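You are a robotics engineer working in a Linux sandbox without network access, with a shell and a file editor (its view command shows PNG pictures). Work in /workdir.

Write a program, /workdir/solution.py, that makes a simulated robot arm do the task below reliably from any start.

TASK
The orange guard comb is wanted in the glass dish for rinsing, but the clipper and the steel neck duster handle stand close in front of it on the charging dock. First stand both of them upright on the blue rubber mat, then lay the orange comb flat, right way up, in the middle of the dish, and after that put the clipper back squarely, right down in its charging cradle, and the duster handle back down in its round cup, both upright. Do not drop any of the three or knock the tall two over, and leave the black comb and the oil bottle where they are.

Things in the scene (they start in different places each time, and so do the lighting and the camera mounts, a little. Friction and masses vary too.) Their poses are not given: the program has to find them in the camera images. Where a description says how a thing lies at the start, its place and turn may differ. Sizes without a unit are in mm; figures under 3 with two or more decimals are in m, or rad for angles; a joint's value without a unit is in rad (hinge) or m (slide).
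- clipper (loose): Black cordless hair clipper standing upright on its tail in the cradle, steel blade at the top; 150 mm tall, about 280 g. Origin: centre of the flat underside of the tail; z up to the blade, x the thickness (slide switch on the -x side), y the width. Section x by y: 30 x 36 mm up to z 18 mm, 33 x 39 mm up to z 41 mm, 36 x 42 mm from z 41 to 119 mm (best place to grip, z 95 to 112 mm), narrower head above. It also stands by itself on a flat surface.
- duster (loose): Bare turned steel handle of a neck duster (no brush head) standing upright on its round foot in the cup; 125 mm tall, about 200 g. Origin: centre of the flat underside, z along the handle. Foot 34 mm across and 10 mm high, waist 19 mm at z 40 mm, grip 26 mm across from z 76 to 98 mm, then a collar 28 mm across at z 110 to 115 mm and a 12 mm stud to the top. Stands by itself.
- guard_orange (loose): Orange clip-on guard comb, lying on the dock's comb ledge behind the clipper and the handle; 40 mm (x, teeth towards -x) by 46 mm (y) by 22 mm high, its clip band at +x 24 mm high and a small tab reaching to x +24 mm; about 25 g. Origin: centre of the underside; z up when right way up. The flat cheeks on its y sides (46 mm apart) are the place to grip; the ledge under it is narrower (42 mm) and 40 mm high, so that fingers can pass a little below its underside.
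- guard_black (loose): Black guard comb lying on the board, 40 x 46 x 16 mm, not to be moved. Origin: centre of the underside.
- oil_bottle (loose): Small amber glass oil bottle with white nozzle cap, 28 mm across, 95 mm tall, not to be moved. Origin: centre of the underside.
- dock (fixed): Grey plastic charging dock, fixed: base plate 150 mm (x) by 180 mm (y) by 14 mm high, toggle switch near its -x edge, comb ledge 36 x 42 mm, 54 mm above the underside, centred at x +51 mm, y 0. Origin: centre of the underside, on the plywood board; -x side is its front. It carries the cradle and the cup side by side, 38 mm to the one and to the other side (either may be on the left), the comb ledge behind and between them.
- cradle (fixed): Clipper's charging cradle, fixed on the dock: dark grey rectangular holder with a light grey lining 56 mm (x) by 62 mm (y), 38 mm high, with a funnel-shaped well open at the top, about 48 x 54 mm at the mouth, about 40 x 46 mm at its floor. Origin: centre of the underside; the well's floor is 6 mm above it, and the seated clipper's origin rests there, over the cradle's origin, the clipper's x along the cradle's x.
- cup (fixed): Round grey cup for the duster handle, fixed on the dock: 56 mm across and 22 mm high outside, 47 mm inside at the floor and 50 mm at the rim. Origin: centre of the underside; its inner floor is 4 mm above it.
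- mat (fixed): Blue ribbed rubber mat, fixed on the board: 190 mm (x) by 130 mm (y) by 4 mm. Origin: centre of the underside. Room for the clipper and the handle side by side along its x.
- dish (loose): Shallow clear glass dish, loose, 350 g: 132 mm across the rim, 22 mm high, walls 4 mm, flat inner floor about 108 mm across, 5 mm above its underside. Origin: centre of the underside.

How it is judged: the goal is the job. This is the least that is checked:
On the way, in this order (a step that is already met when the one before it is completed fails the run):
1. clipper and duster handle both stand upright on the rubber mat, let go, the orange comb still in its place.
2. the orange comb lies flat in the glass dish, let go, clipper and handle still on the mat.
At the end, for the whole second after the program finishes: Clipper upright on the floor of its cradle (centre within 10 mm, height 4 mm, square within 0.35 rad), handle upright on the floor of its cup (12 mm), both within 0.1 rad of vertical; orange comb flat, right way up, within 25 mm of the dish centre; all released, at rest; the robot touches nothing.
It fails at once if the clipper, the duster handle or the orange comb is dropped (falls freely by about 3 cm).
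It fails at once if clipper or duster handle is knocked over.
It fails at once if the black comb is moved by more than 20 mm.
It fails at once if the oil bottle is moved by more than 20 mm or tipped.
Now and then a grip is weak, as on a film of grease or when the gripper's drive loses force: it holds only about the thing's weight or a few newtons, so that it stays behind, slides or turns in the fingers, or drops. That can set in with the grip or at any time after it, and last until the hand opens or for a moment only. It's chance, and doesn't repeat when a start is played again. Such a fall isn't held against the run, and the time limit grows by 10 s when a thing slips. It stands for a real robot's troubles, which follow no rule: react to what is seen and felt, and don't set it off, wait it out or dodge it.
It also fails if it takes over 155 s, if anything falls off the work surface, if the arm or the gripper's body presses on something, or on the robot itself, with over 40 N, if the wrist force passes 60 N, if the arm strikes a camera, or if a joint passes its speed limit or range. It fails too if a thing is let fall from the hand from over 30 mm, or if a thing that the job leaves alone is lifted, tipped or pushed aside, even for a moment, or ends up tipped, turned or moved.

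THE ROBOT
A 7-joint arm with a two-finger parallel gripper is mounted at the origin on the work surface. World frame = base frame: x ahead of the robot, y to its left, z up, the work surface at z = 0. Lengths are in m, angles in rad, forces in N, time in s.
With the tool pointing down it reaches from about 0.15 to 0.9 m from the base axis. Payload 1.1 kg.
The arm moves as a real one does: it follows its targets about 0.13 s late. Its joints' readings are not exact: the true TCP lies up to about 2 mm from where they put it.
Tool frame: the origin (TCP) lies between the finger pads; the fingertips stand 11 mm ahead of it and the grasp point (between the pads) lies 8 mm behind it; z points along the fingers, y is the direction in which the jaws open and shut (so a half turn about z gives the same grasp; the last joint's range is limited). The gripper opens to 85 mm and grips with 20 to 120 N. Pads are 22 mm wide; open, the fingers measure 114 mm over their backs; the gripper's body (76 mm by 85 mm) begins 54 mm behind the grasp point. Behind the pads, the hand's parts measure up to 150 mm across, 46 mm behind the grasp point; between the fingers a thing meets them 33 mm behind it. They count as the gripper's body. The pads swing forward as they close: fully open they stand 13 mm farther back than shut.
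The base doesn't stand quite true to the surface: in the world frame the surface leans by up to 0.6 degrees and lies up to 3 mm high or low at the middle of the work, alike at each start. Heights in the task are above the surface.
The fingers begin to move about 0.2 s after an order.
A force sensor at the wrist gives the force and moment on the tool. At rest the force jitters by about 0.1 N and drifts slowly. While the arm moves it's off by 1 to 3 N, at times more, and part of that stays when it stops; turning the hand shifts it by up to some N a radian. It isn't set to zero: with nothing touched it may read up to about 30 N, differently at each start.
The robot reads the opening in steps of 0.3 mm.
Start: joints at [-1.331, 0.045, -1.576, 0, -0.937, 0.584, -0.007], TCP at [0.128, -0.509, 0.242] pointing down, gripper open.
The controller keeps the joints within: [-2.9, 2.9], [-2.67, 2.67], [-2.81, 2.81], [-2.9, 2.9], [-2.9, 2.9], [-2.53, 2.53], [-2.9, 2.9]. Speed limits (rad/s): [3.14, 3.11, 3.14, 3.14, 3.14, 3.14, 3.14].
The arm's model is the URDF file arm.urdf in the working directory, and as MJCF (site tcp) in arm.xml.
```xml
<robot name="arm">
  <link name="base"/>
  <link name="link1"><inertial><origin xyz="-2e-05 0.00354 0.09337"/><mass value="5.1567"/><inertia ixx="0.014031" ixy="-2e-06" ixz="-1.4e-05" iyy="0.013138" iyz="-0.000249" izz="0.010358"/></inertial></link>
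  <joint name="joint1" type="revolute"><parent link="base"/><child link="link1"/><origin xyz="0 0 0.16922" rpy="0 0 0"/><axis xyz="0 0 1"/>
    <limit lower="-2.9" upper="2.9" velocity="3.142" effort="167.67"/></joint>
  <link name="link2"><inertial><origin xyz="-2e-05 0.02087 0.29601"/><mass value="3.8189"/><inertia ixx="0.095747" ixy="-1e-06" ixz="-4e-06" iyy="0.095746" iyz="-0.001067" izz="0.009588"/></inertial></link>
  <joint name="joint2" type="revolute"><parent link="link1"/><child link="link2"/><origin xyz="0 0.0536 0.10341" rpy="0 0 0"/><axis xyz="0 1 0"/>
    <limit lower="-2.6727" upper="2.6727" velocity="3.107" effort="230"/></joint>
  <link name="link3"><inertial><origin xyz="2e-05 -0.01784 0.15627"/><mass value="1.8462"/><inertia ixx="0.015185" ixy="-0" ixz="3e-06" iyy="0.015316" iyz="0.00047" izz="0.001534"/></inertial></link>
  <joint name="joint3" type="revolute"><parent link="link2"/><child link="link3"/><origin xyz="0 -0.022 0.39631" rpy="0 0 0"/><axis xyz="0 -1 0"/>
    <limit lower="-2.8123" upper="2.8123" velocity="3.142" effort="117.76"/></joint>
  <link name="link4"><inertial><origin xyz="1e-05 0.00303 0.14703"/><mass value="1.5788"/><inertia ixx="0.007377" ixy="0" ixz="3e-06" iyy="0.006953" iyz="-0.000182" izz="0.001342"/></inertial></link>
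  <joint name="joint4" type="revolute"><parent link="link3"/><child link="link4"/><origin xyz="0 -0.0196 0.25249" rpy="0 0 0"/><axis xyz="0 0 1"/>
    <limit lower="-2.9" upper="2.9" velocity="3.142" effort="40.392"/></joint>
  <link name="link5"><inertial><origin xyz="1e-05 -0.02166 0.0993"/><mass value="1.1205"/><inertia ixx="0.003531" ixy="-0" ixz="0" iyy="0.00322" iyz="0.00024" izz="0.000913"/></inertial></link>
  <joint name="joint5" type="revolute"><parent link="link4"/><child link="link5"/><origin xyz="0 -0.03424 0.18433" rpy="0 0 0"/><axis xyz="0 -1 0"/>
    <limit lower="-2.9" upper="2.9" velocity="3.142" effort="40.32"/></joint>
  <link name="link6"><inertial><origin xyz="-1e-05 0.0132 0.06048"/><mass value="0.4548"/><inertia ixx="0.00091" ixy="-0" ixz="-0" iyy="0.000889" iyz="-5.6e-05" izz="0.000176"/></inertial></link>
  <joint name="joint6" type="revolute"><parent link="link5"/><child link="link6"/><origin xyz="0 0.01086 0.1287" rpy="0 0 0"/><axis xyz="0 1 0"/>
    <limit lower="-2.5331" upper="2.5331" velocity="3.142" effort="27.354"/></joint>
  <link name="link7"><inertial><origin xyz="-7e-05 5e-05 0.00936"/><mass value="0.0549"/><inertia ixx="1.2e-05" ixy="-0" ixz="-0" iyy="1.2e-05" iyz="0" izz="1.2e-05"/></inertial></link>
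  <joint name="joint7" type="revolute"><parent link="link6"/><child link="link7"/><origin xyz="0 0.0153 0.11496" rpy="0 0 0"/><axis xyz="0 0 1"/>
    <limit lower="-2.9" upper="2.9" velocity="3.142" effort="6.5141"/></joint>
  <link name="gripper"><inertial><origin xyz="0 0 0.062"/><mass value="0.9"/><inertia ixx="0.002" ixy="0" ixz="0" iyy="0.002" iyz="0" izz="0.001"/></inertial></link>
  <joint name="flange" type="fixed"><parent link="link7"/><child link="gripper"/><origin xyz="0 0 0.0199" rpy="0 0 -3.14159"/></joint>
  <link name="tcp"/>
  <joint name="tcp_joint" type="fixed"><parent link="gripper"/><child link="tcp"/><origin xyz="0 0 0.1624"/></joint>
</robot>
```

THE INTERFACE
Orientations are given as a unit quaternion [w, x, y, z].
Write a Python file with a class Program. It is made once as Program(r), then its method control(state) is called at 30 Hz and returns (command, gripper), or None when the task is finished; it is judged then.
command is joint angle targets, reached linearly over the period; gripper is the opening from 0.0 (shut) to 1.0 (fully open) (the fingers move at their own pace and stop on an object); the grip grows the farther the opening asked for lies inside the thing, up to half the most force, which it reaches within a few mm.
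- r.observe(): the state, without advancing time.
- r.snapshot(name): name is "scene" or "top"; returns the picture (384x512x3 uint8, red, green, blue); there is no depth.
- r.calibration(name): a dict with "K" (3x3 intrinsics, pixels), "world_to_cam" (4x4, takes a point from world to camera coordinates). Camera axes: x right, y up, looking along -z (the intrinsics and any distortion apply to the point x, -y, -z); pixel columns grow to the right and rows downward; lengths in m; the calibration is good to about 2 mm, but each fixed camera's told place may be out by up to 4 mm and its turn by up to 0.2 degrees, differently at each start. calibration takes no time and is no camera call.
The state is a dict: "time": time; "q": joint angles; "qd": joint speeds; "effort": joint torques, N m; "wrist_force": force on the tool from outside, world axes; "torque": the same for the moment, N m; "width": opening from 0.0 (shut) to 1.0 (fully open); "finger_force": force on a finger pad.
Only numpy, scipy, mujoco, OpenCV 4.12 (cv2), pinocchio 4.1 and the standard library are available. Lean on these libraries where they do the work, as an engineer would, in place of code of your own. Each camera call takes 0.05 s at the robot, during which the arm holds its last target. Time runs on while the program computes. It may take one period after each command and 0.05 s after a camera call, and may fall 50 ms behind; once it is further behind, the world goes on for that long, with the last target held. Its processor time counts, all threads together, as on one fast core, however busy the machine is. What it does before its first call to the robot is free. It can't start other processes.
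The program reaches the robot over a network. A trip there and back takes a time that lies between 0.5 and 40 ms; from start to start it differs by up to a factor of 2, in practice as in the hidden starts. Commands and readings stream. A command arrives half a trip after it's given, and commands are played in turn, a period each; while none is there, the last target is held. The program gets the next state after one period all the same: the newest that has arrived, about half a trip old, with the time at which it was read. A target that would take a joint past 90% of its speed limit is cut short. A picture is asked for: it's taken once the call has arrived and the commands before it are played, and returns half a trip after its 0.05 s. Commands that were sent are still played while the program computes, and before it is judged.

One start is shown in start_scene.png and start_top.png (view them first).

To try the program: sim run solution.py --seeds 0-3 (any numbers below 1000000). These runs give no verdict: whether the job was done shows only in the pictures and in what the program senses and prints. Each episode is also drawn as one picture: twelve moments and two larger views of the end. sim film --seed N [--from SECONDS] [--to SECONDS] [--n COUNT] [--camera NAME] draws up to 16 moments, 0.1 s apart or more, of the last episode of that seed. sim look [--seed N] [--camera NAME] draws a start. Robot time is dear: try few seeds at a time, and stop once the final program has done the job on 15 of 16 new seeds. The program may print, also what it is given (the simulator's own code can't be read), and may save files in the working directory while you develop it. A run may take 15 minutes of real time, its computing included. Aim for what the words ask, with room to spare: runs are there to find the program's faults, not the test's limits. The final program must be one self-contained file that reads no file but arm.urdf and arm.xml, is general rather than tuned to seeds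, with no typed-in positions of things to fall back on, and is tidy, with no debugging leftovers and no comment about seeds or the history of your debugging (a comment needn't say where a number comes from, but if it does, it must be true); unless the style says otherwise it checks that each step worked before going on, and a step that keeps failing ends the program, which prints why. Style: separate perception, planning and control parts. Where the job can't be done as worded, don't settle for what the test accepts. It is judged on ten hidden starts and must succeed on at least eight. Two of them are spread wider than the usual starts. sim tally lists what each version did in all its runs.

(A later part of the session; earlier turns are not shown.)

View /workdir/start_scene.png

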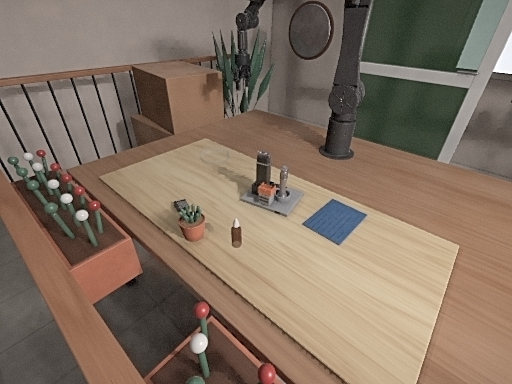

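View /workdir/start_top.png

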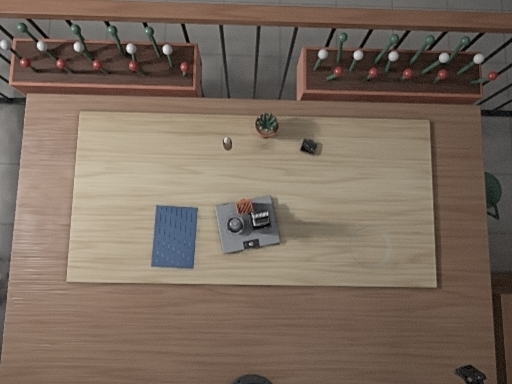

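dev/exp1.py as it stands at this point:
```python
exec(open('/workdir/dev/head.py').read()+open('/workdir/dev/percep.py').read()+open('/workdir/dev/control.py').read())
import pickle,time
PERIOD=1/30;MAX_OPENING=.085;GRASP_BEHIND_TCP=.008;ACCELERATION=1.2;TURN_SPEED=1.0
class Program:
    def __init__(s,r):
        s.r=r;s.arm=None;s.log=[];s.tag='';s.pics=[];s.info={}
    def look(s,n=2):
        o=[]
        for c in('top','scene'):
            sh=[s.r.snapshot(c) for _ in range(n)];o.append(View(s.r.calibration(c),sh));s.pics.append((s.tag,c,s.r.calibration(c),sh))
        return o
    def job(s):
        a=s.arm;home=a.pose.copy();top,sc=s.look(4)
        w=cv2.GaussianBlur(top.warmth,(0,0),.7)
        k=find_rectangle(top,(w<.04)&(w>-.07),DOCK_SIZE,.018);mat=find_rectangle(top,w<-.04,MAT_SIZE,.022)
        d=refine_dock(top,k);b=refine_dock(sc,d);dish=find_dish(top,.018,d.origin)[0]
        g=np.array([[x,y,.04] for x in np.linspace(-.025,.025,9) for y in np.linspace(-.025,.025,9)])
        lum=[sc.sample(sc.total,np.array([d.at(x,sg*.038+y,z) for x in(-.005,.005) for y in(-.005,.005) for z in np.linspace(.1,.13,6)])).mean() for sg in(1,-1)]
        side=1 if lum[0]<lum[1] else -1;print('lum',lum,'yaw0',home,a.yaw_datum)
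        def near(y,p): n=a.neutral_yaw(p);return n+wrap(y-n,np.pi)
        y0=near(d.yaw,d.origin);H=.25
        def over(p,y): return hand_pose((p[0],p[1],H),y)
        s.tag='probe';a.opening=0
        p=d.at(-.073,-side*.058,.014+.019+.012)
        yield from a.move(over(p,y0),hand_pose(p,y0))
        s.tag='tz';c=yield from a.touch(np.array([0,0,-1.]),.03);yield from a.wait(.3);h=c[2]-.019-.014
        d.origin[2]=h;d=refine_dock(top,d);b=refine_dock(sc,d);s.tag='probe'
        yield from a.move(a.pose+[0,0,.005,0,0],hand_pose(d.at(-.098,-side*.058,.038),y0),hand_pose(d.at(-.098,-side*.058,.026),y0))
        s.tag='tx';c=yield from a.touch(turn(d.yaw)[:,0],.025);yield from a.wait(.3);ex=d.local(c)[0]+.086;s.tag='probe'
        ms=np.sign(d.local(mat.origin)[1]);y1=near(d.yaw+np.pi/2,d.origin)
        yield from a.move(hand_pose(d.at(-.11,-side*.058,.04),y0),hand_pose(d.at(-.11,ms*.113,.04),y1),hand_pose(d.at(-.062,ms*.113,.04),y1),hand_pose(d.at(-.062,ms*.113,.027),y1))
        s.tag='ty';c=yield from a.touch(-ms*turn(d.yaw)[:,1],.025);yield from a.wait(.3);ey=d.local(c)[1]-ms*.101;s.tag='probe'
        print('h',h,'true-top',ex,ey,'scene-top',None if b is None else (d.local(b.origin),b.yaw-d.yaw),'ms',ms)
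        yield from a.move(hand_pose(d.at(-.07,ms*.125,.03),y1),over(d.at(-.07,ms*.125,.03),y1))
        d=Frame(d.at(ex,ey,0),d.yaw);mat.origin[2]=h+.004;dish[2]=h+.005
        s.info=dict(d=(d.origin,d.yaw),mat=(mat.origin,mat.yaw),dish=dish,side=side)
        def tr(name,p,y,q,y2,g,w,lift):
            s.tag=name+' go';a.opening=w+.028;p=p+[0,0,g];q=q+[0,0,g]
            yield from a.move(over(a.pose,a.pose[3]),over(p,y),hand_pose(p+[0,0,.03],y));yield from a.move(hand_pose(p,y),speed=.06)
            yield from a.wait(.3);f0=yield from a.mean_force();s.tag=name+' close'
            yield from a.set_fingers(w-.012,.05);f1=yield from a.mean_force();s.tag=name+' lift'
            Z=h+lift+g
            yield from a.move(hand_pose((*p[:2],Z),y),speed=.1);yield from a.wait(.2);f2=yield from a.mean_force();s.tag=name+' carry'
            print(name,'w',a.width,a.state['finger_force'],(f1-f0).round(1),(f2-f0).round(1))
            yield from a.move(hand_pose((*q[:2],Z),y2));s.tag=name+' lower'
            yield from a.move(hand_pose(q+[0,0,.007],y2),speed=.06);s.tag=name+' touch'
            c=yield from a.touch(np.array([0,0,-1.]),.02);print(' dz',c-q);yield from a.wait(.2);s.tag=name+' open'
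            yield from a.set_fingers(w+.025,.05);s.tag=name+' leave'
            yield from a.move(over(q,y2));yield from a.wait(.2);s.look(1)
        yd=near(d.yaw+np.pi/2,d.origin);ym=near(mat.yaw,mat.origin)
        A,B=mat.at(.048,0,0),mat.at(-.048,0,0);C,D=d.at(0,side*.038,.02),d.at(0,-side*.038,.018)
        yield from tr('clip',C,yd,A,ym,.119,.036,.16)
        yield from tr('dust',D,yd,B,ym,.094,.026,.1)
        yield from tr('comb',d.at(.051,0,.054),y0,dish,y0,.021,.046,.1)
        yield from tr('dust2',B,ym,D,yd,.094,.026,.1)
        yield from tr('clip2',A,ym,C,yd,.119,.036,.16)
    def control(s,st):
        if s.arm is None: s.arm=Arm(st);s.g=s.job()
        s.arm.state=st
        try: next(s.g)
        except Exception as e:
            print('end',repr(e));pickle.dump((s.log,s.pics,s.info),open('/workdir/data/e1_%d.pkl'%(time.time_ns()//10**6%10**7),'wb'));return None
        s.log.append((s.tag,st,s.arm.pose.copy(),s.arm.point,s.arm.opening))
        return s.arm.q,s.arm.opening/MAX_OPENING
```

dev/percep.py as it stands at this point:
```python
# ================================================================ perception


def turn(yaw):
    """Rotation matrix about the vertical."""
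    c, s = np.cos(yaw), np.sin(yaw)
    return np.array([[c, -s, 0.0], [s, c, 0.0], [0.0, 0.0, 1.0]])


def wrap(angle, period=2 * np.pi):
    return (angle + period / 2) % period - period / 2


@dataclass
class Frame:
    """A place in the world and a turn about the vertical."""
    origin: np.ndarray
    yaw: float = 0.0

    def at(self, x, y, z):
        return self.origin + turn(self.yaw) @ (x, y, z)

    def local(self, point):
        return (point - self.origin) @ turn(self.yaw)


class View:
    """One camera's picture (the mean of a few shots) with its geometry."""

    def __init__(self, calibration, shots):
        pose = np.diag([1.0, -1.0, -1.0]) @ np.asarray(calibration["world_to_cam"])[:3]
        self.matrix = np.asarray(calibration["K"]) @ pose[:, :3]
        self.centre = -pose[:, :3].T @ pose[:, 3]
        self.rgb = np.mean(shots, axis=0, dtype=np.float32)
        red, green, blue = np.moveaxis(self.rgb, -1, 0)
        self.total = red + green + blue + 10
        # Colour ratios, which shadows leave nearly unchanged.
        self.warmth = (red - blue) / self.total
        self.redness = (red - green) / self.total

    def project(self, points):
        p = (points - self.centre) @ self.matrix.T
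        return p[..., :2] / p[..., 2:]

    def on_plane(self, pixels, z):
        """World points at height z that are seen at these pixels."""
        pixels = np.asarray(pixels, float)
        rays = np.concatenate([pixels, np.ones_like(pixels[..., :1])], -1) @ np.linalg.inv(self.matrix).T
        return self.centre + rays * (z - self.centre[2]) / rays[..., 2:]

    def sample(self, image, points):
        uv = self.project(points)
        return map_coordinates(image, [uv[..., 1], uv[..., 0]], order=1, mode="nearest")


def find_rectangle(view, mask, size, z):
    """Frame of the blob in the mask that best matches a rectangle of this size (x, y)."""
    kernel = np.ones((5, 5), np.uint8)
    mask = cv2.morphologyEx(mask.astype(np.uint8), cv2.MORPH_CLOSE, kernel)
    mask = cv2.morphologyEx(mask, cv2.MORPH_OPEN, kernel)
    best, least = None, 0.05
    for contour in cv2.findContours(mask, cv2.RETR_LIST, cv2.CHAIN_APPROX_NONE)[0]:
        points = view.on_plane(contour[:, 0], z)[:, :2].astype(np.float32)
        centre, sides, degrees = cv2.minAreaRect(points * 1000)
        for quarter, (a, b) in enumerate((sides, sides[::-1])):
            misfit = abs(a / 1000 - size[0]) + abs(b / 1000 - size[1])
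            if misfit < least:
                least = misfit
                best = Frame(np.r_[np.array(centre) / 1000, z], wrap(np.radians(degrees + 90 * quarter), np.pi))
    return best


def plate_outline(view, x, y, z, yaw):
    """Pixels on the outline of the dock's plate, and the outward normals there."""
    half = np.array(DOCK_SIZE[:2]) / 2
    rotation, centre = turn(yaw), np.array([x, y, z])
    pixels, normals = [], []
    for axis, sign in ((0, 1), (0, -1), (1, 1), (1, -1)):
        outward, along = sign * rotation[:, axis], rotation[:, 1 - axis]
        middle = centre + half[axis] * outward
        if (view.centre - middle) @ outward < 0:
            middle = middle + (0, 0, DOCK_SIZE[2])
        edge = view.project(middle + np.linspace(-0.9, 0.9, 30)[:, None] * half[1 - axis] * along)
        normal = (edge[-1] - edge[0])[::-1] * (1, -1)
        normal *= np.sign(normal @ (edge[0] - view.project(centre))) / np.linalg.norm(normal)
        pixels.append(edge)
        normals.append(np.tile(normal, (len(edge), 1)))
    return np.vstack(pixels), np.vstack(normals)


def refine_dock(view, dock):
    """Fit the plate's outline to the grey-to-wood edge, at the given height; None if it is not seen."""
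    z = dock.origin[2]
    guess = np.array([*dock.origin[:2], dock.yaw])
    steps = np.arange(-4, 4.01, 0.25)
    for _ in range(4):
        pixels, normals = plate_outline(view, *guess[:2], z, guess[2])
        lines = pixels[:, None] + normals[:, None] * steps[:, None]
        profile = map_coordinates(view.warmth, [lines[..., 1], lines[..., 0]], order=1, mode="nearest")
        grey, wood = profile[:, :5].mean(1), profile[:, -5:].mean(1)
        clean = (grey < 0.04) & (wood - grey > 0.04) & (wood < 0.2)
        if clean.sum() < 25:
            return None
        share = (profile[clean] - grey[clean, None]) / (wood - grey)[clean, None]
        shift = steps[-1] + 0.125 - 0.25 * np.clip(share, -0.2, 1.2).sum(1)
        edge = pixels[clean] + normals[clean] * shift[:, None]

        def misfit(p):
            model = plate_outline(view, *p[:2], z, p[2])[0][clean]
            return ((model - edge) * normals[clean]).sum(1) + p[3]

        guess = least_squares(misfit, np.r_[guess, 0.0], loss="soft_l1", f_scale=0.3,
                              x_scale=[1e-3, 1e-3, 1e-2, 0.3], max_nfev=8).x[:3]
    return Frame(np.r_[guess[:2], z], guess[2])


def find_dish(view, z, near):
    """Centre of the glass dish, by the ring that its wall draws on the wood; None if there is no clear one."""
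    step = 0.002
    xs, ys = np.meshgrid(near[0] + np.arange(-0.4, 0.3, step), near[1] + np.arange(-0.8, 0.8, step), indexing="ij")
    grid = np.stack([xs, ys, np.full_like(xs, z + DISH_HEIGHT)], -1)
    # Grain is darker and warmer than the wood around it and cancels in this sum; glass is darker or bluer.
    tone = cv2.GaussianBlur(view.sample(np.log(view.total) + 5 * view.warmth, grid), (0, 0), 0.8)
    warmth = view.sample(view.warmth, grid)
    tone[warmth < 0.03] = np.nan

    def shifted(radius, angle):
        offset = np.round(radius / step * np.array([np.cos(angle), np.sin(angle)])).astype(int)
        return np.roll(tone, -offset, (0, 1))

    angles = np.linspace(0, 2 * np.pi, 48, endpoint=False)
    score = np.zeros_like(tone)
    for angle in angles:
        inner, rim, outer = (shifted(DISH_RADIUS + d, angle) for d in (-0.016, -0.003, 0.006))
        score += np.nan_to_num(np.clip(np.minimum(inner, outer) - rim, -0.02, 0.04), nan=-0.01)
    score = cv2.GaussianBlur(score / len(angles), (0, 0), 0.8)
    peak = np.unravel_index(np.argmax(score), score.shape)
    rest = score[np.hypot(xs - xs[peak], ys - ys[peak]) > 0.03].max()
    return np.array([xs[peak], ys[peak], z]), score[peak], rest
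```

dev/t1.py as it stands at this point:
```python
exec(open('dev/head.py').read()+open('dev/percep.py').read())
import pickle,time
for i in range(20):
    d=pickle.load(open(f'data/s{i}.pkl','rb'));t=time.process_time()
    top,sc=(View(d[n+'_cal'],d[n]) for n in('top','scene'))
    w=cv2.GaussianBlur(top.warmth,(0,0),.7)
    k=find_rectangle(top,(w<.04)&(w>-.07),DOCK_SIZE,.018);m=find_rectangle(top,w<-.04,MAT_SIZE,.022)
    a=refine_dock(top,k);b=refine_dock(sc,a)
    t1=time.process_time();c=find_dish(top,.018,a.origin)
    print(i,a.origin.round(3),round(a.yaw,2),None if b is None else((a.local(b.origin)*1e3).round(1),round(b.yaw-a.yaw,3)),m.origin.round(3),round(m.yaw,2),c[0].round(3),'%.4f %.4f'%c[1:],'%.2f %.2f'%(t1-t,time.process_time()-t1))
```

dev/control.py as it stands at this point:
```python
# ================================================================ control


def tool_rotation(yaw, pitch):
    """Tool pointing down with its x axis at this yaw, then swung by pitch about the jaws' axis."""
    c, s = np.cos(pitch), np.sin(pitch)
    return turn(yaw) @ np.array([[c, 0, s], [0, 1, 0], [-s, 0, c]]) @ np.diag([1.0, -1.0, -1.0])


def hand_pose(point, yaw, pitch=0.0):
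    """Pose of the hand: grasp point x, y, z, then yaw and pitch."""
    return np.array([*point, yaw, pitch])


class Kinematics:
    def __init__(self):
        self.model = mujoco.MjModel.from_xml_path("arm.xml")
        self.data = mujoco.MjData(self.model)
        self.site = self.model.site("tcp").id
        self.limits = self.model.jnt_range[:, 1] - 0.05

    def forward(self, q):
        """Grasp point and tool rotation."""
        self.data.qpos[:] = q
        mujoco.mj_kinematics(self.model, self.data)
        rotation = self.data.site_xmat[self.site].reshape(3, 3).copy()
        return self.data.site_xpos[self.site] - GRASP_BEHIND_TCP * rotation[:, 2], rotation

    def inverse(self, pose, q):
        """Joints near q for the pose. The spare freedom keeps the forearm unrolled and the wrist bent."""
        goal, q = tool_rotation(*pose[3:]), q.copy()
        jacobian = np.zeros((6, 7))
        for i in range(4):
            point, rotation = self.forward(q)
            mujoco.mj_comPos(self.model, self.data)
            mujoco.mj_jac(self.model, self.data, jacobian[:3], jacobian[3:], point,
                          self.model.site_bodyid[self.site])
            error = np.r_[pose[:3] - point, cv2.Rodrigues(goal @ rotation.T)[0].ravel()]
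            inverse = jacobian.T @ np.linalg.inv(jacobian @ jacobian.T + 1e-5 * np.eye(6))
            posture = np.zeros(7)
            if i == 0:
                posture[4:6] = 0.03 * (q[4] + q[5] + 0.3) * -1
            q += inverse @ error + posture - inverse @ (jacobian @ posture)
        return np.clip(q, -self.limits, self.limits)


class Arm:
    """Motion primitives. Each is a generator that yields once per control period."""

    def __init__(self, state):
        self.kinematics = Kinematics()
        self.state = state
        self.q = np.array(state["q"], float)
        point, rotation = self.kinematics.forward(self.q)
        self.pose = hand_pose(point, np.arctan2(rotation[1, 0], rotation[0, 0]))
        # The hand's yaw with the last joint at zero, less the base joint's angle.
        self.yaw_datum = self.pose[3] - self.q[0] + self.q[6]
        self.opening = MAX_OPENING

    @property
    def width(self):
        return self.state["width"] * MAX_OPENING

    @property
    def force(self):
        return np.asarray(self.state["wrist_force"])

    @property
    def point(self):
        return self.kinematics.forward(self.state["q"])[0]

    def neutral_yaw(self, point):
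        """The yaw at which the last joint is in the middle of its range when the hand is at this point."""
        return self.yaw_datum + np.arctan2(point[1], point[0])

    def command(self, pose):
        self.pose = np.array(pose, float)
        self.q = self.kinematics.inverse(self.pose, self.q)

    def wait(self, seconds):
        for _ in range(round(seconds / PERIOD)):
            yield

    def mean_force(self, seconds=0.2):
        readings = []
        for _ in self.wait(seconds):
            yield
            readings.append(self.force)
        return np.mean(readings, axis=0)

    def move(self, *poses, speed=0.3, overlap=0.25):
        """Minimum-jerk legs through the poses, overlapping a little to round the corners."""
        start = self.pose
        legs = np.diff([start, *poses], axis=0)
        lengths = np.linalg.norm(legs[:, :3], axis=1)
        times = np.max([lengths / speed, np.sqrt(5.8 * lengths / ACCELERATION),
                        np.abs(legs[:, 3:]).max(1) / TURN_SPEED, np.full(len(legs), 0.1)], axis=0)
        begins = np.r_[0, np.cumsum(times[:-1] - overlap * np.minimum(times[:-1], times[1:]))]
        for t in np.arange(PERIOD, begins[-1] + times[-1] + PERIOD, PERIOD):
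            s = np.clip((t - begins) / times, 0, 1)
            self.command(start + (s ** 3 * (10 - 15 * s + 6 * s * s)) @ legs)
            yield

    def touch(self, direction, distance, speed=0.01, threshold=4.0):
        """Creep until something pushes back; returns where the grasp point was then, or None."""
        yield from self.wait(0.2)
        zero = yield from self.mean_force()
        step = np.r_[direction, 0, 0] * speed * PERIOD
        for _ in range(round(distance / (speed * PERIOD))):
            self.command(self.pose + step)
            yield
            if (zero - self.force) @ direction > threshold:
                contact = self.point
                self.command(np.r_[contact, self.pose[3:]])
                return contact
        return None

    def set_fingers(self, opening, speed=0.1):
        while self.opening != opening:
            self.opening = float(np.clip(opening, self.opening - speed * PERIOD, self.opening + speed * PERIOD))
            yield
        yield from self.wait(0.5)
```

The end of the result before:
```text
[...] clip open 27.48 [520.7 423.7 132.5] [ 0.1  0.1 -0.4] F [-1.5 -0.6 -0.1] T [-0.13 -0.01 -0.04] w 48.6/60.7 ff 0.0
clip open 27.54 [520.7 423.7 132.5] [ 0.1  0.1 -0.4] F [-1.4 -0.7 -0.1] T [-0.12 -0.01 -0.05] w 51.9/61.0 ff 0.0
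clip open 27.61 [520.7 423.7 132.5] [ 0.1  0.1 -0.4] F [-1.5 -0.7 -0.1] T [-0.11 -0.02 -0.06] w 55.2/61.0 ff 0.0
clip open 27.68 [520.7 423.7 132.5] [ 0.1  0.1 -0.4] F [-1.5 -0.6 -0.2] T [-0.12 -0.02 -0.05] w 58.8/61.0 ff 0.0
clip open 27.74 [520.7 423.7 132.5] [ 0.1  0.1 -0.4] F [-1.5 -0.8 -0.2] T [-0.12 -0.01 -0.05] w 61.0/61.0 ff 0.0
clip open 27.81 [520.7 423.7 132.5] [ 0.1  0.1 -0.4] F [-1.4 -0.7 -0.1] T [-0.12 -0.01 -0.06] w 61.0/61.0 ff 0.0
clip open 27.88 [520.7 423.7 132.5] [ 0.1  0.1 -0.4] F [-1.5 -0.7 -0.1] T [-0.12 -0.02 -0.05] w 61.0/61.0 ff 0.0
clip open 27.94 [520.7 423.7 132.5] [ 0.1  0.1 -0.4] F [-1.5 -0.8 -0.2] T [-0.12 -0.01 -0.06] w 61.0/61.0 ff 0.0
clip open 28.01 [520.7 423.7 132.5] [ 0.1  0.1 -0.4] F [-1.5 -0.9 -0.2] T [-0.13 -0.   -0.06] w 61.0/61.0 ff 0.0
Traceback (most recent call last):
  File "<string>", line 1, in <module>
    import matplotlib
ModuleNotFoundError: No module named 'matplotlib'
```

```bash
cd /workdir; mkdir -p src; cat > src/0_head.py <<'E'
"""Clear the clipper and the duster handle off their dock, lay the orange comb in the dish, put them back.

Perception finds the dock, the mat, the dish and the three things in the two cameras' pictures. Planning
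turns these into hand poses and routes. Control moves the arm and feels for contact and for slips. Job
ties the three together and checks every step. Lengths are in m, angles in rad, forces in N.
"""
from dataclasses import dataclass

import cv2
import mujoco
import numpy as np
from scipy.ndimage import map_coordinates
from scipy.optimize import least_squares, minimize

PERIOD = 1 / 30
UP = np.array([0.0, 0.0, 1.0])

# The hand.
MAX_OPENING = 0.085
GRASP_BEHIND_TCP = 0.008
TIP_AHEAD = 0.019           # of the grasp point
PAD_HALF_WIDTH = 0.011

# The furniture. Heights on the dock are above its underside.
DOCK_SIZE = (0.150, 0.180, 0.014)
HOLDER_OFFSET = 0.038
CRADLE_FLOOR, CRADLE_RIM = 0.020, 0.052
CUP_FLOOR, CUP_RIM = 0.018, 0.036
LEDGE = (0.051, 0.0, 0.054)
MAT_SIZE = (0.190, 0.130, 0.004)
DISH_RADIUS, DISH_HEIGHT, DISH_FLOOR = 0.066, 0.022, 0.005


class Failure(Exception):
    """The job cannot go on."""


class Mishap(Exception):
    """A step went wrong in a way that a new look and another try may mend."""


@dataclass(frozen=True)
class Thing:
    name: str
    height: float
    weight: float
    grip_height: float      # of the grasp point above the underside
    grip_width: float
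    jaw_axis: float         # direction in which the jaws shut, from the thing's x axis
    round: bool
    sections: tuple         # (bottom, top, size in x, size in y), from the underside up


CLIPPER = Thing("clipper", 0.150, 2.75, 0.119, 0.036, 0.0, False,
                ((0.0, 0.018, 0.030, 0.036), (0.018, 0.041, 0.033, 0.039),
                 (0.041, 0.119, 0.036, 0.042), (0.119, 0.150, 0.024, 0.042)))
DUSTER = Thing("duster handle", 0.125, 1.95, 0.094, 0.026, 0.0, True,
               ((0.0, 0.010, 0.034, 0.034), (0.010, 0.060, 0.021, 0.021),
                (0.060, 0.115, 0.026, 0.026), (0.115, 0.125, 0.012, 0.012)))
COMB = Thing("orange comb", 0.024, 0.25, 0.021, 0.046, np.pi / 2, False, ((0.0, 0.022, 0.040, 0.046),))


E
python - <<'E'
s=open('/workdir/dev/percep.py').read()
s=s.replace("    return np.array([xs[peak], ys[peak], z]), score[peak], rest\n","""    if score[peak] < 1.5 * max(rest, 0.008):
        return None
    return Frame(np.array([xs[peak], ys[peak], z]))
""")
s+='''

def find_dock(top, scene):
    """The dock's frame. Its height is where the two cameras' views of it agree best."""
    warmth = cv2.GaussianBlur(top.warmth, (0, 0), 0.7)
    rough = find_rectangle(top, (warmth < 0.04) & (warmth > -0.07), DOCK_SIZE, DOCK_SIZE[2])
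    dock = rough and refine_dock(top, rough)
    if dock is None:
        return None
    middle = DOCK_SIZE[2] * UP
    pixel = top.project(dock.origin + middle)
    candidates = [Frame(top.on_plane(pixel, z + DOCK_SIZE[2]) - middle, dock.yaw)
                  for z in np.arange(-0.005, 0.045, 0.001)]

    def contrast(frame):
        pixels, normals = plate_outline(scene, *frame.origin, frame.yaw)
        outside, inside = (map_coordinates(scene.warmth, (pixels + side * normals).T[::-1], order=1)
                           for side in (1.5, -1.5))
        return np.clip(outside - inside, 0, 0.1).sum()

    dock = max(candidates, key=contrast)
    # The toggle switch's dark plate marks the front.
    front, back = (top.sample(top.total, np.array([dock.at(x, y, DOCK_SIZE[2]) for y in (-0.016, 0.016)])).mean()
                   for x in (-0.063, 0.063))
    return dock


def find_mat(top, z):
    return find_rectangle(top, cv2.GaussianBlur(top.warmth, (0, 0), 0.7) < -0.04, MAT_SIZE, z + MAT_SIZE[2])


def find_clipper_side(views, dock):
    """+1 or -1: the side of the dock's y axis that has the dark clipper in its dark cradle."""
    top, scene = views

    def brightness(side):
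        y = side * HOLDER_OFFSET
        body = np.array([dock.at(0, y + dy, z) for dy in (-0.005, 0.0, 0.005) for z in np.linspace(0.085, 0.125, 8)])
        holder = np.array([dock.at(dx, y + dy, CRADLE_RIM) for dx in np.linspace(-0.027, 0.027, 10)
                           for dy in np.linspace(-0.03, 0.03, 10)])
        return (np.log(np.median(scene.sample(scene.total, body))),
                np.log(np.percentile(top.sample(top.total, holder), 15)))

    print('side', np.subtract(brightness(1), brightness(-1)))
    return 1 if sum(brightness(1)) < sum(brightness(-1)) else -1


'''
a=s.index("    # The toggle switch's");b=s.index("    return dock\n",a)
s=s[:a]+s[b:]
s=s.replace("    dock = max(candidates, key=contrast)\n    return dock\n","    return max(candidates, key=contrast)\n")
open('/workdir/src/1_perception.py','w').write(s)
E
cat > dev/t1.py <<'E'
exec(open('src/0_head.py').read()+open('src/1_perception.py').read())
import pickle,time
for i in range(20):
    d=pickle.load(open(f'data/s{i}.pkl','rb'));t=time.process_time()
    top,sc=(View(d[n+'_cal'],d[n]) for n in('top','scene'))
    k=find_dock(top,sc);print(i,k.origin.round(3),find_clipper_side((top,sc),k),[-1,-1,1,-1,-1,-1,-1,1,1,1,1,-1,-1,-1,1,1,-1,1,1,1][i])
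E
python dev/t1.py | paste - -
```

```text
side [0.43423176 0.3262849 ]	0 [0.484 0.124 0.018] -1 -1
side [ 0.5102205  -0.01450491]	1 [ 0.628 -0.097  0.031] -1 -1
side [-0.2926035  -0.49094772]	2 [0.569 0.054 0.022] 1 1
side [0.67015314 0.37260675]	3 [0.487 0.061 0.024] -1 -1
side [0.5430603 0.3079915]	4 [0.592 0.077 0.022] -1 -1
side [0.67787504 0.23909712]	5 [ 0.631 -0.046  0.024] -1 -1
side [0.52159786 0.20976734]	6 [ 0.539 -0.004  0.024] -1 -1
side [-0.34337568 -0.26359844]	7 [0.632 0.097 0.016] 1 1
side [-0.525928    0.00234461]	8 [ 0.599 -0.014  0.021] 1 1
side [-1.0626297  -0.55780125]	9 [0.651 0.023 0.027] 1 1
side [-0.23971462  0.05457354]	10 [ 0.487 -0.044  0.023] 1 1
side [0.32758665 0.09802294]	11 [0.661 0.052 0.018] -1 -1
side [0.46708298 0.5891061 ]	12 [0.541 0.118 0.02 ] -1 -1
side [0.7280197  0.33224058]	13 [0.591 0.073 0.026] -1 -1
side [-0.4183197  -0.41290426]	14 [ 0.513 -0.111  0.023] 1 1
side [-0.55519724 -0.20244169]	15 [ 0.587 -0.004  0.022] 1 1
side [0.590498   0.72905016]	16 [0.627 0.063 0.013] -1 -1
side [-0.803174   -0.04102659]	17 [ 0.659 -0.065  0.014] 1 1
side [-0.22621012 -0.26677942]	18 [ 0.519 -0.013  0.02 ] 1 1
side [-0.3397417   0.04497147]	19 [0.557 0.049 0.027] 1 1
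```

```bash
cd /workdir; python - <<'E'
s=open('src/1_perception.py').read()
s=s[:s.index('def find_clipper_side')]+'''def find_clipper_side(views, dock):
    """+1 or -1: the side of the dock's y axis with the clipper, which is darker than the steel handle."""
    top, scene = views

    def brightness(side):
        y = side * HOLDER_OFFSET
        body = np.array([dock.at(0, y + dy, z) for dy in (-0.005, 0, 0.005) for z in np.linspace(0.085, 0.125, 8)])
        crown = np.array([dock.at(dx, y + dy, 0.135) for dx in np.linspace(-0.007, 0.007, 7)
                          for dy in np.linspace(-0.007, 0.007, 7)])
        return np.median(scene.sample(scene.total, body)) * np.percentile(top.sample(top.total, crown), 25)

    print('side',np.log(brightness(1)/brightness(-1)))
    return 1 if brightness(1) < brightness(-1) else -1


'''
open('src/1_perception.py','w').write(s)
E
python dev/t1.py | paste - -; sed -i "/print('side'/d" src/1_perception.py
cat > src/2_planning.py <<'E'
# ================================================================ planning

TRAVEL_HEIGHT = 0.225       # of the empty hand's grasp point above the board: clear of the standing clipper
CARRY_CLEARANCE = 0.011     # under a carried thing
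MAT_SLOT = 0.055            # from the mat's centre along its x


def hand_pose(point, yaw, pitch=0.0):
    """Pose of the hand: the grasp point's x, y, z, then the yaw of the tool's x axis and its pitch."""
    return np.array([*point, yaw, pitch])


def raised(pose, height):
    return pose + (0, 0, height, 0, 0)


def at_height(pose, z):
    return raised(pose, z - pose[2])


def nearest_yaw(yaw, point):
    """Of the two yaws that give the same grasp, the one that leaves the last joint nearer its middle."""
    neutral = np.arctan2(point[1], point[0])
    return neutral + wrap(yaw - neutral, np.pi)


def grasp_pose(thing, frame):
    point = frame.at(0, 0, thing.grip_height)
    return hand_pose(point, nearest_yaw(frame.yaw + thing.jaw_axis + np.pi / 2, point))


class Layout:
    """Where each thing belongs at each stage, and the ways between."""

    def __init__(self, dock, mat, dish, clipper_side):
        self.dock, self.mat, self.dish = dock, mat, dish
        self.mat_side = np.sign(dock.local(mat.origin)[1])
        self.side = {CLIPPER: clipper_side, DUSTER: -clipper_side}
        # The thing nearer the mat leaves first and returns last, so neither is carried past the other.
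        self.tall = sorted(self.side, key=lambda thing: -self.side[thing] * self.mat_side)

    def home(self, thing):
        if thing is COMB:
            return Frame(self.dock.at(*LEDGE), self.dock.yaw)
        floor = CRADLE_FLOOR if thing is CLIPPER else CUP_FLOOR
        return Frame(self.dock.at(0, self.side[thing] * HOLDER_OFFSET, floor), self.dock.yaw)

    def away(self, thing):
        if thing is COMB:
            return Frame(self.dish.at(0, 0, DISH_FLOOR), self.dock.yaw)
        far_end = np.sign(self.mat.local(self.dock.origin)[0]) * (1 if thing is self.tall[1] else -1)
        return Frame(self.mat.at(far_end * MAT_SLOT, 0, 0), self.dock.yaw)

    def outward_route(self, thing):
        """Points for the underside of a thing on its way from above its home to above its place away."""
        home, away = self.home(thing).origin, self.away(thing).origin
        board = self.dock.origin[2]
        if thing is COMB:
            z = board + LEDGE[2] + CARRY_CLEARANCE
            return [np.r_[home[:2], z], np.r_[away[:2], z]]
        rim = CUP_RIM if thing is DUSTER is self.tall[0] else CRADLE_RIM
        z = board + rim + CARRY_CLEARANCE
        gate = self.dock.at(-0.004, self.mat_side * 0.11, 0)
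        return [np.r_[point[:2], z] for point in (home, gate, away)]


E
cat > src/3_control.py <<'E'
# ================================================================ control

ACCELERATION = 1.2
TURN_SPEED = 0.9            # mean over a move
TOUCH_SPEED = 0.011


def tool_rotation(yaw, pitch):
    """Tool pointing down with its x axis at this yaw, then swung by pitch about the jaws' axis."""
    c, s = np.cos(pitch), np.sin(pitch)
    return turn(yaw) @ np.array([[c, 0, s], [0, 1, 0], [-s, 0, c]]) @ np.diag([1.0, -1.0, -1.0])


class Kinematics:
    def __init__(self):
        self.model = mujoco.MjModel.from_xml_path("arm.xml")
        self.data = mujoco.MjData(self.model)
        self.site = self.model.site("tcp").id
        self.limits = self.model.jnt_range[:, 1] - 0.05

    def forward(self, q):
        """Grasp point and tool rotation."""
        self.data.qpos[:] = q
        mujoco.mj_kinematics(self.model, self.data)
        rotation = self.data.site_xmat[self.site].reshape(3, 3).copy()
        return self.data.site_xpos[self.site] - GRASP_BEHIND_TCP * rotation[:, 2], rotation

    def inverse(self, pose, q):
        """Joints near q for the pose. The spare freedom shares the bend between the two wrist joints."""
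        goal, q = tool_rotation(*pose[3:]), q.copy()
        jacobian = np.zeros((6, 7))
        posture = -0.03 * (q[4] + q[5] + 0.3) * np.array([0, 0, 0, 0, 1, 1, 0])
        for _ in range(4):
            point, rotation = self.forward(q)
            mujoco.mj_comPos(self.model, self.data)
            mujoco.mj_jac(self.model, self.data, jacobian[:3], jacobian[3:], point, self.model.site_bodyid[self.site])
            error = np.r_[pose[:3] - point, cv2.Rodrigues(goal @ rotation.T)[0].ravel()]
            inverse = jacobian.T @ np.linalg.inv(jacobian @ jacobian.T + 1e-5 * np.eye(6))
            q += posture + inverse @ (error - jacobian @ posture)
            posture = np.zeros(7)
        return np.clip(q, -self.limits, self.limits)


class Arm:
    """Motion primitives. Each is a generator that yields once per control period."""

    def __init__(self, state):
        self.kinematics = Kinematics()
        self.state = state
        self.q = np.array(state["q"], float)
        point, rotation = self.kinematics.forward(self.q)
        self.pose = hand_pose(point, np.arctan2(rotation[1, 0], rotation[0, 0]))
        self.opening = MAX_OPENING

    @property
    def width(self):
        return self.state["width"] * MAX_OPENING

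    @property
    def force(self):
        return np.asarray(self.state["wrist_force"])

    @property
    def point(self):
        return self.kinematics.forward(self.state["q"])[0]

    def command(self, pose):
        self.pose = np.array(pose, float)
        self.q = self.kinematics.inverse(self.pose, self.q)

    def wait(self, seconds):
        for _ in range(round(seconds / PERIOD)):
            yield

    def mean_force(self, seconds=0.17):
        readings = []
        for _ in self.wait(seconds):
            yield
            readings.append(self.force)
        return np.mean(readings, axis=0)

    def move(self, *poses, speed=0.35, overlap=0.3):
        """Minimum-jerk legs through the poses, overlapping a little to round the corners."""
        start = self.pose
        legs = np.diff([start, *poses], axis=0)
        lengths = np.linalg.norm(legs[:, :3], axis=1)
        times = np.max([lengths / speed, np.sqrt(5.8 * lengths / ACCELERATION),
                        np.abs(legs[:, 3:]).max(1) / TURN_SPEED, np.full(len(legs), 0.1)], axis=0)
        begins = np.r_[0, np.cumsum(times[:-1] - overlap * np.minimum(times[:-1], times[1:]))]
        for t in np.arange(PERIOD, (begins + times).max() + PERIOD, PERIOD):
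            s = np.clip((t - begins) / times, 0, 1)
            self.command(start + (s ** 3 * (10 - 15 * s + 6 * s * s)) @ legs)
            yield

    def touch(self, direction, distance, threshold=3.5):
        """Creep until something pushes back; returns where the grasp point was then, or None."""
        yield from self.wait(0.2)
        zero = yield from self.mean_force()
        step = TOUCH_SPEED * PERIOD
        for _ in range(round(distance / step)):
            self.command(self.pose + np.r_[step * direction, 0, 0])
            yield
            if (zero - self.force) @ direction > threshold:
                contact = self.point
                self.command(np.r_[contact, self.pose[3:]])
                return contact
        return None

    def set_fingers(self, opening, speed=0.06):
        while self.opening != opening:
            self.opening = float(np.clip(opening, self.opening - speed * PERIOD, self.opening + speed * PERIOD))
            yield
        yield from self.wait(0.35)


E
cat > src/4_job.py <<'E'
# ================================================================ the job


class Job:
    def __init__(self, robot, arm):
        self.robot, self.arm = robot, arm
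        self.layout = None
        self.places = {}

    def snap(self, shots):
        return [View(self.robot.calibration(name), [self.robot.snapshot(name) for _ in range(shots)])
                for name in ("top", "scene")]

    def travel(self, *poses):
        z = self.layout.dock.origin[2] + TRAVEL_HEIGHT
        yield from self.arm.move(at_height(self.arm.pose, max(z, self.arm.pose[2])), at_height(poses[0], z), *poses)

    def look(self):
        yield from self.travel(hand_pose((0.3, 0, 0.27), np.pi / 2 * np.sign(self.arm.pose[3])))
        yield from self.arm.wait(0.2)
        return self.snap(2)

    def survey(self):
        top, scene = views = self.snap(4)
        dock = find_dock(top, scene)
        self.layout = Layout(dock, find_mat(top, dock.origin[2]), find_dish(top, dock.origin[2], dock.origin),
                             find_clipper_side(views, dock))
        arm, layout = self.arm, self.layout
        front, side = DOCK_SIZE[0] / 2 + PAD_HALF_WIDTH, DOCK_SIZE[1] / 2 + PAD_HALF_WIDTH
        y, s = layout.mat_side * 0.058, layout.mat_side
        along, across = (nearest_yaw(dock.yaw + a, dock.origin) for a in (0, np.pi / 2))
        low, high = TIP_AHEAD + 0.009, TIP_AHEAD + DOCK_SIZE[2] + 0.006
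        arm.opening = 0.0
        yield from self.travel(hand_pose(dock.at(-0.074, y, high + 0.006), along))
        contact = yield from arm.touch(-UP, 0.045)
        board = contact[2] - TIP_AHEAD - DOCK_SIZE[2]
        dock = refine_dock(top, Frame(np.r_[dock.origin[:2], board], dock.yaw))
        yield from arm.move(at_height(arm.pose, board + high), hand_pose(dock.at(-front - 0.011, y, high), along),
                            hand_pose(dock.at(-front - 0.011, y, low), along))
        contact = yield from arm.touch(turn(dock.yaw)[:, 0], 0.024)
        dx = dock.local(contact)[0] + front
        yield from arm.move(hand_pose(dock.at(dx - front - 0.008, y, high), along),
                            hand_pose(dock.at(dx - 0.080, s * (side + 0.011), high), across),
                            hand_pose(dock.at(dx - 0.066, s * (side + 0.011), low), across))
        contact = yield from arm.touch(-s * turn(dock.yaw)[:, 1], 0.024)
        dy = dock.local(contact)[1] - s * side
        yield from arm.move(hand_pose(dock.at(dx - 0.08, dy + s * (side + 0.01), high), across))
        shift = dock.at(dx, dy, 0) - dock.origin
        print("h %.4f shift %.4f %.4f" % (board, dx, dy))
        mat, dish = find_mat(top, board), find_dish(top, board, dock.origin)
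        for f in (dock, mat, dish):
            f.origin = f.origin + shift
        self.layout = Layout(dock, mat, dish, layout.side[CLIPPER])

    def transfer(self, thing, goal, route):
        arm = self.arm
        grasp = grasp_pose(thing, self.places[thing])
        arm.opening = thing.grip_width + 0.026
        yield from self.travel(raised(grasp, 0.012))
        yield from arm.move(grasp, speed=0.03)
        yield from arm.set_fingers(thing.grip_width - 0.014)
        yaw = grasp[3]
        poses = [hand_pose(p + thing.grip_height * UP, yaw) for p in route]
        self.tag = thing.name + ' carry'
        yield from arm.move(*poses, hand_pose(goal.at(0, 0, thing.grip_height + 0.010), yaw), speed=0.25, overlap=0.2)
        self.tag = thing.name + ' place'
        contact = yield from arm.touch(-UP, 0.022)
        print(thing.name, 'w %.4f' % arm.width, None if contact is None else (contact - goal.at(0, 0, thing.grip_height)).round(4))
        self.places[thing] = Frame(arm.pose[:3] - thing.grip_height * UP, goal.yaw)
        yield from arm.set_fingers(thing.grip_width + 0.022)
        self.tag = ''
        yield from self.look()

    def run(self):
        yield from self.survey()
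        layout = self.layout
        self.places = {thing: layout.home(thing) for thing in (CLIPPER, DUSTER, COMB)}
        yield from self.look()
        for thing in (*layout.tall, COMB):
            yield from self.transfer(thing, layout.away(thing), layout.outward_route(thing))
        for thing in layout.tall[::-1]:
            yield from self.transfer(thing, layout.home(thing), layout.outward_route(thing)[::-1])


class Program:
    def __init__(self, r):
        self.arm = Arm(r.observe())
        self.job = Job(r, self.arm)
        self.steps = self.job.run()

    def control(self, state):
        self.arm.state = state
        try:
            next(self.steps)
        except StopIteration:
            return None
        except Failure as failure:
            print("Giving up:", failure)
            return None
        return self.arm.q, self.arm.opening / MAX_OPENING
E
cat > dev/logtail.py <<'E'


import pickle, time, traceback
_P = Program
class _R:
    def __init__(s, r): s.r=r; s.pics=[]; s.t=0
    def observe(s): return s.r.observe()
    def calibration(s,n): return s.r.calibration(n)
    def snapshot(s,n):
        im=s.r.snapshot(n); s.pics.append((s.t,n,im)); return im
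class Program(_P):
    def __init__(s, r):
        s.rr=_R(r); s.log=[]; s.pl=[]; super().__init__(s.rr)
    def control(s, st):
        s.rr.t=st['time'];n=len(s.rr.pics)
        try: out=super().control(st)
        except Exception: print(traceback.format_exc()); out=None
        s.log.append((getattr(s.job,'tag',''),st,s.arm.pose.copy(),s.arm.point,s.arm.opening))
        if len(s.rr.pics)>n: s.pl.append((st['time'],{k.name:(v.origin.copy(),v.yaw,getattr(v,'lying',False)) for k,v in s.job.places.items()}))
        if out is None:
            L=s.job.layout;name='/workdir/data/r_%d.pkl'%(time.time_ns()//10**6%10**8);print(name)
            pickle.dump((s.log,s.rr.pics,dict(cal={n:s.rr.calibration(n) for n in('top','scene')},places=s.pl,layout=L and {k:(getattr(L,k).origin,getattr(L,k).yaw) for k in('dock','mat','dish')},side=L and L.side[CLIPPER])),open(name,'wb'))
        return out
E
cat > dev/build.sh <<'E'
cd /workdir; cat src/*.py > solution.py; cat solution.py dev/logtail.py > dev/logged.py
E
sh dev/build.sh; time sim run dev/logged.py --seeds 1-4
```

```text
side 1.7633647	0 [0.484 0.124 0.018] -1 -1
side 1.4732771	1 [ 0.628 -0.097  0.031] -1 -1
side -1.3434999	2 [0.569 0.054 0.022] 1 1
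side 1.7333387	3 [0.487 0.061 0.024] -1 -1
side 1.3790526	4 [0.592 0.077 0.022] -1 -1
side 1.6598732	5 [ 0.631 -0.046  0.024] -1 -1
side 1.327677	6 [ 0.539 -0.004  0.024] -1 -1
side -0.83803177	7 [0.632 0.097 0.016] 1 1
side -1.4575651	8 [ 0.599 -0.014  0.021] 1 1
side -2.3140981	9 [0.651 0.023 0.027] 1 1
side -1.2687631	10 [ 0.487 -0.044  0.023] 1 1
side 0.89340353	11 [0.661 0.052 0.018] -1 -1
side 1.5657213	12 [0.541 0.118 0.02 ] -1 -1
side 1.5544937	13 [0.591 0.073 0.026] -1 -1
side -1.5532379	14 [ 0.513 -0.111  0.023] 1 1
side -1.3448079	15 [ 0.587 -0.004  0.022] 1 1
side 1.7124988	16 [0.627 0.063 0.013] -1 -1
side -1.3994374	17 [ 0.659 -0.065  0.014] 1 1
side -1.2322676	18 [ 0.519 -0.013  0.02 ] 1 1
side -0.82159656	19 [0.557 0.049 0.027] 1 1
seed 1: ran (69.88 s, 0.38 s of it while the program computed)
  peaks (forces smoothed over 0.04 s; joint_speed as a share of its limit): {'wrist_N': 28.16, 'joint_speed': 0.78}
  printed:
    h 0.0151 shift -0.0002 -0.0067
    clipper w 0.0346 [ 0.0006 -0.0002  0.0038]
    duster handle w 0.0248 [ 0.0002 -0.0003  0.0046]
    orange comb w 0.0444 [ 0.0001  0.     -0.0017]
    duster handle w 0.0248 [ 0.0001 -0.0001  0.0001]
    clipper w 0.0346 [0.     0.0001 0.0005]
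    /workdir/data/r_15936621.pkl
seed 2: ran (72.88 s, 0.25 s of it while the program computed)
  peaks (forces smoothed over 0.04 s; joint_speed as a share of its limit): {'wrist_N': 17.41, 'joint_speed': 0.74}
  printed:
    h 0.0144 shift -0.0052 -0.0028
    duster handle w 0.0248 [ 0.0002  0.0001 -0.0034]
    clipper w 0.0346 [ 0.0002 -0.     -0.0042]
    orange comb w 0.0444 [ 0.0002 -0.0002  0.0044]
    clipper w 0.0346 [ 0.0001 -0.0001  0.0005]
    duster handle w 0.0248 [ 0.0001 -0.0002 -0.0003]
    /workdir/data/r_15936120.pkl
seed 3: ran (74.28 s, 0.23 s of it while the program computed)
  peaks (forces smoothed over 0.04 s; joint_speed as a share of its limit): {'wrist_N': 26.45, 'joint_speed': 0.7}
  printed:
    h 0.0157 shift -0.0017 0.0020
    clipper w 0.0346 [ 0.0005 -0.0003  0.0031]
    duster handle w 0.0248 [ 0.     -0.0001  0.0039]
    orange comb w 0.0444 [ 0.0001 -0.0001 -0.0014]
    duster handle w 0.0248 [ 0.0001 -0.     -0.0002]
    clipper w 0.0346 [-0.0002  0.      0.0005]
    /workdir/data/r_15937393.pkl
seed 4: ran (71.09 s, 0.21 s of it while the program computed)
  peaks (forces smoothed over 0.04 s; joint_speed as a share of its limit): {'wrist_N': 17.71, 'joint_speed': 0.75}
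  printed:
    h 0.0133 shift 0.0022 0.0009
    duster handle w 0.0248 [ 0.     -0.0002 -0.001 ]
    clipper w 0.0346 [ 0.0001  0.0001 -0.0022]
    orange comb w 0.0444 [ 0.0003 -0.0004  0.005 ]
    clipper w 0.0346 [0.     0.     0.0004]
    duster handle w 0.0248 [ 0.0001  0.0001 -0.0001]
    /workdir/data/r_15939131.pkl
seed 1 drawn, picture: /workdir/pics/film_25_1.png
seed 2 drawn, picture: /workdir/pics/film_25_2.png
seed 3 drawn, picture: /workdir/pics/film_25_3.png
seed 4 drawn, picture: /workdir/pics/film_25_4.png
4 run

real	2m24.120s
user	0m0.042s
sys	0m0.019s
```

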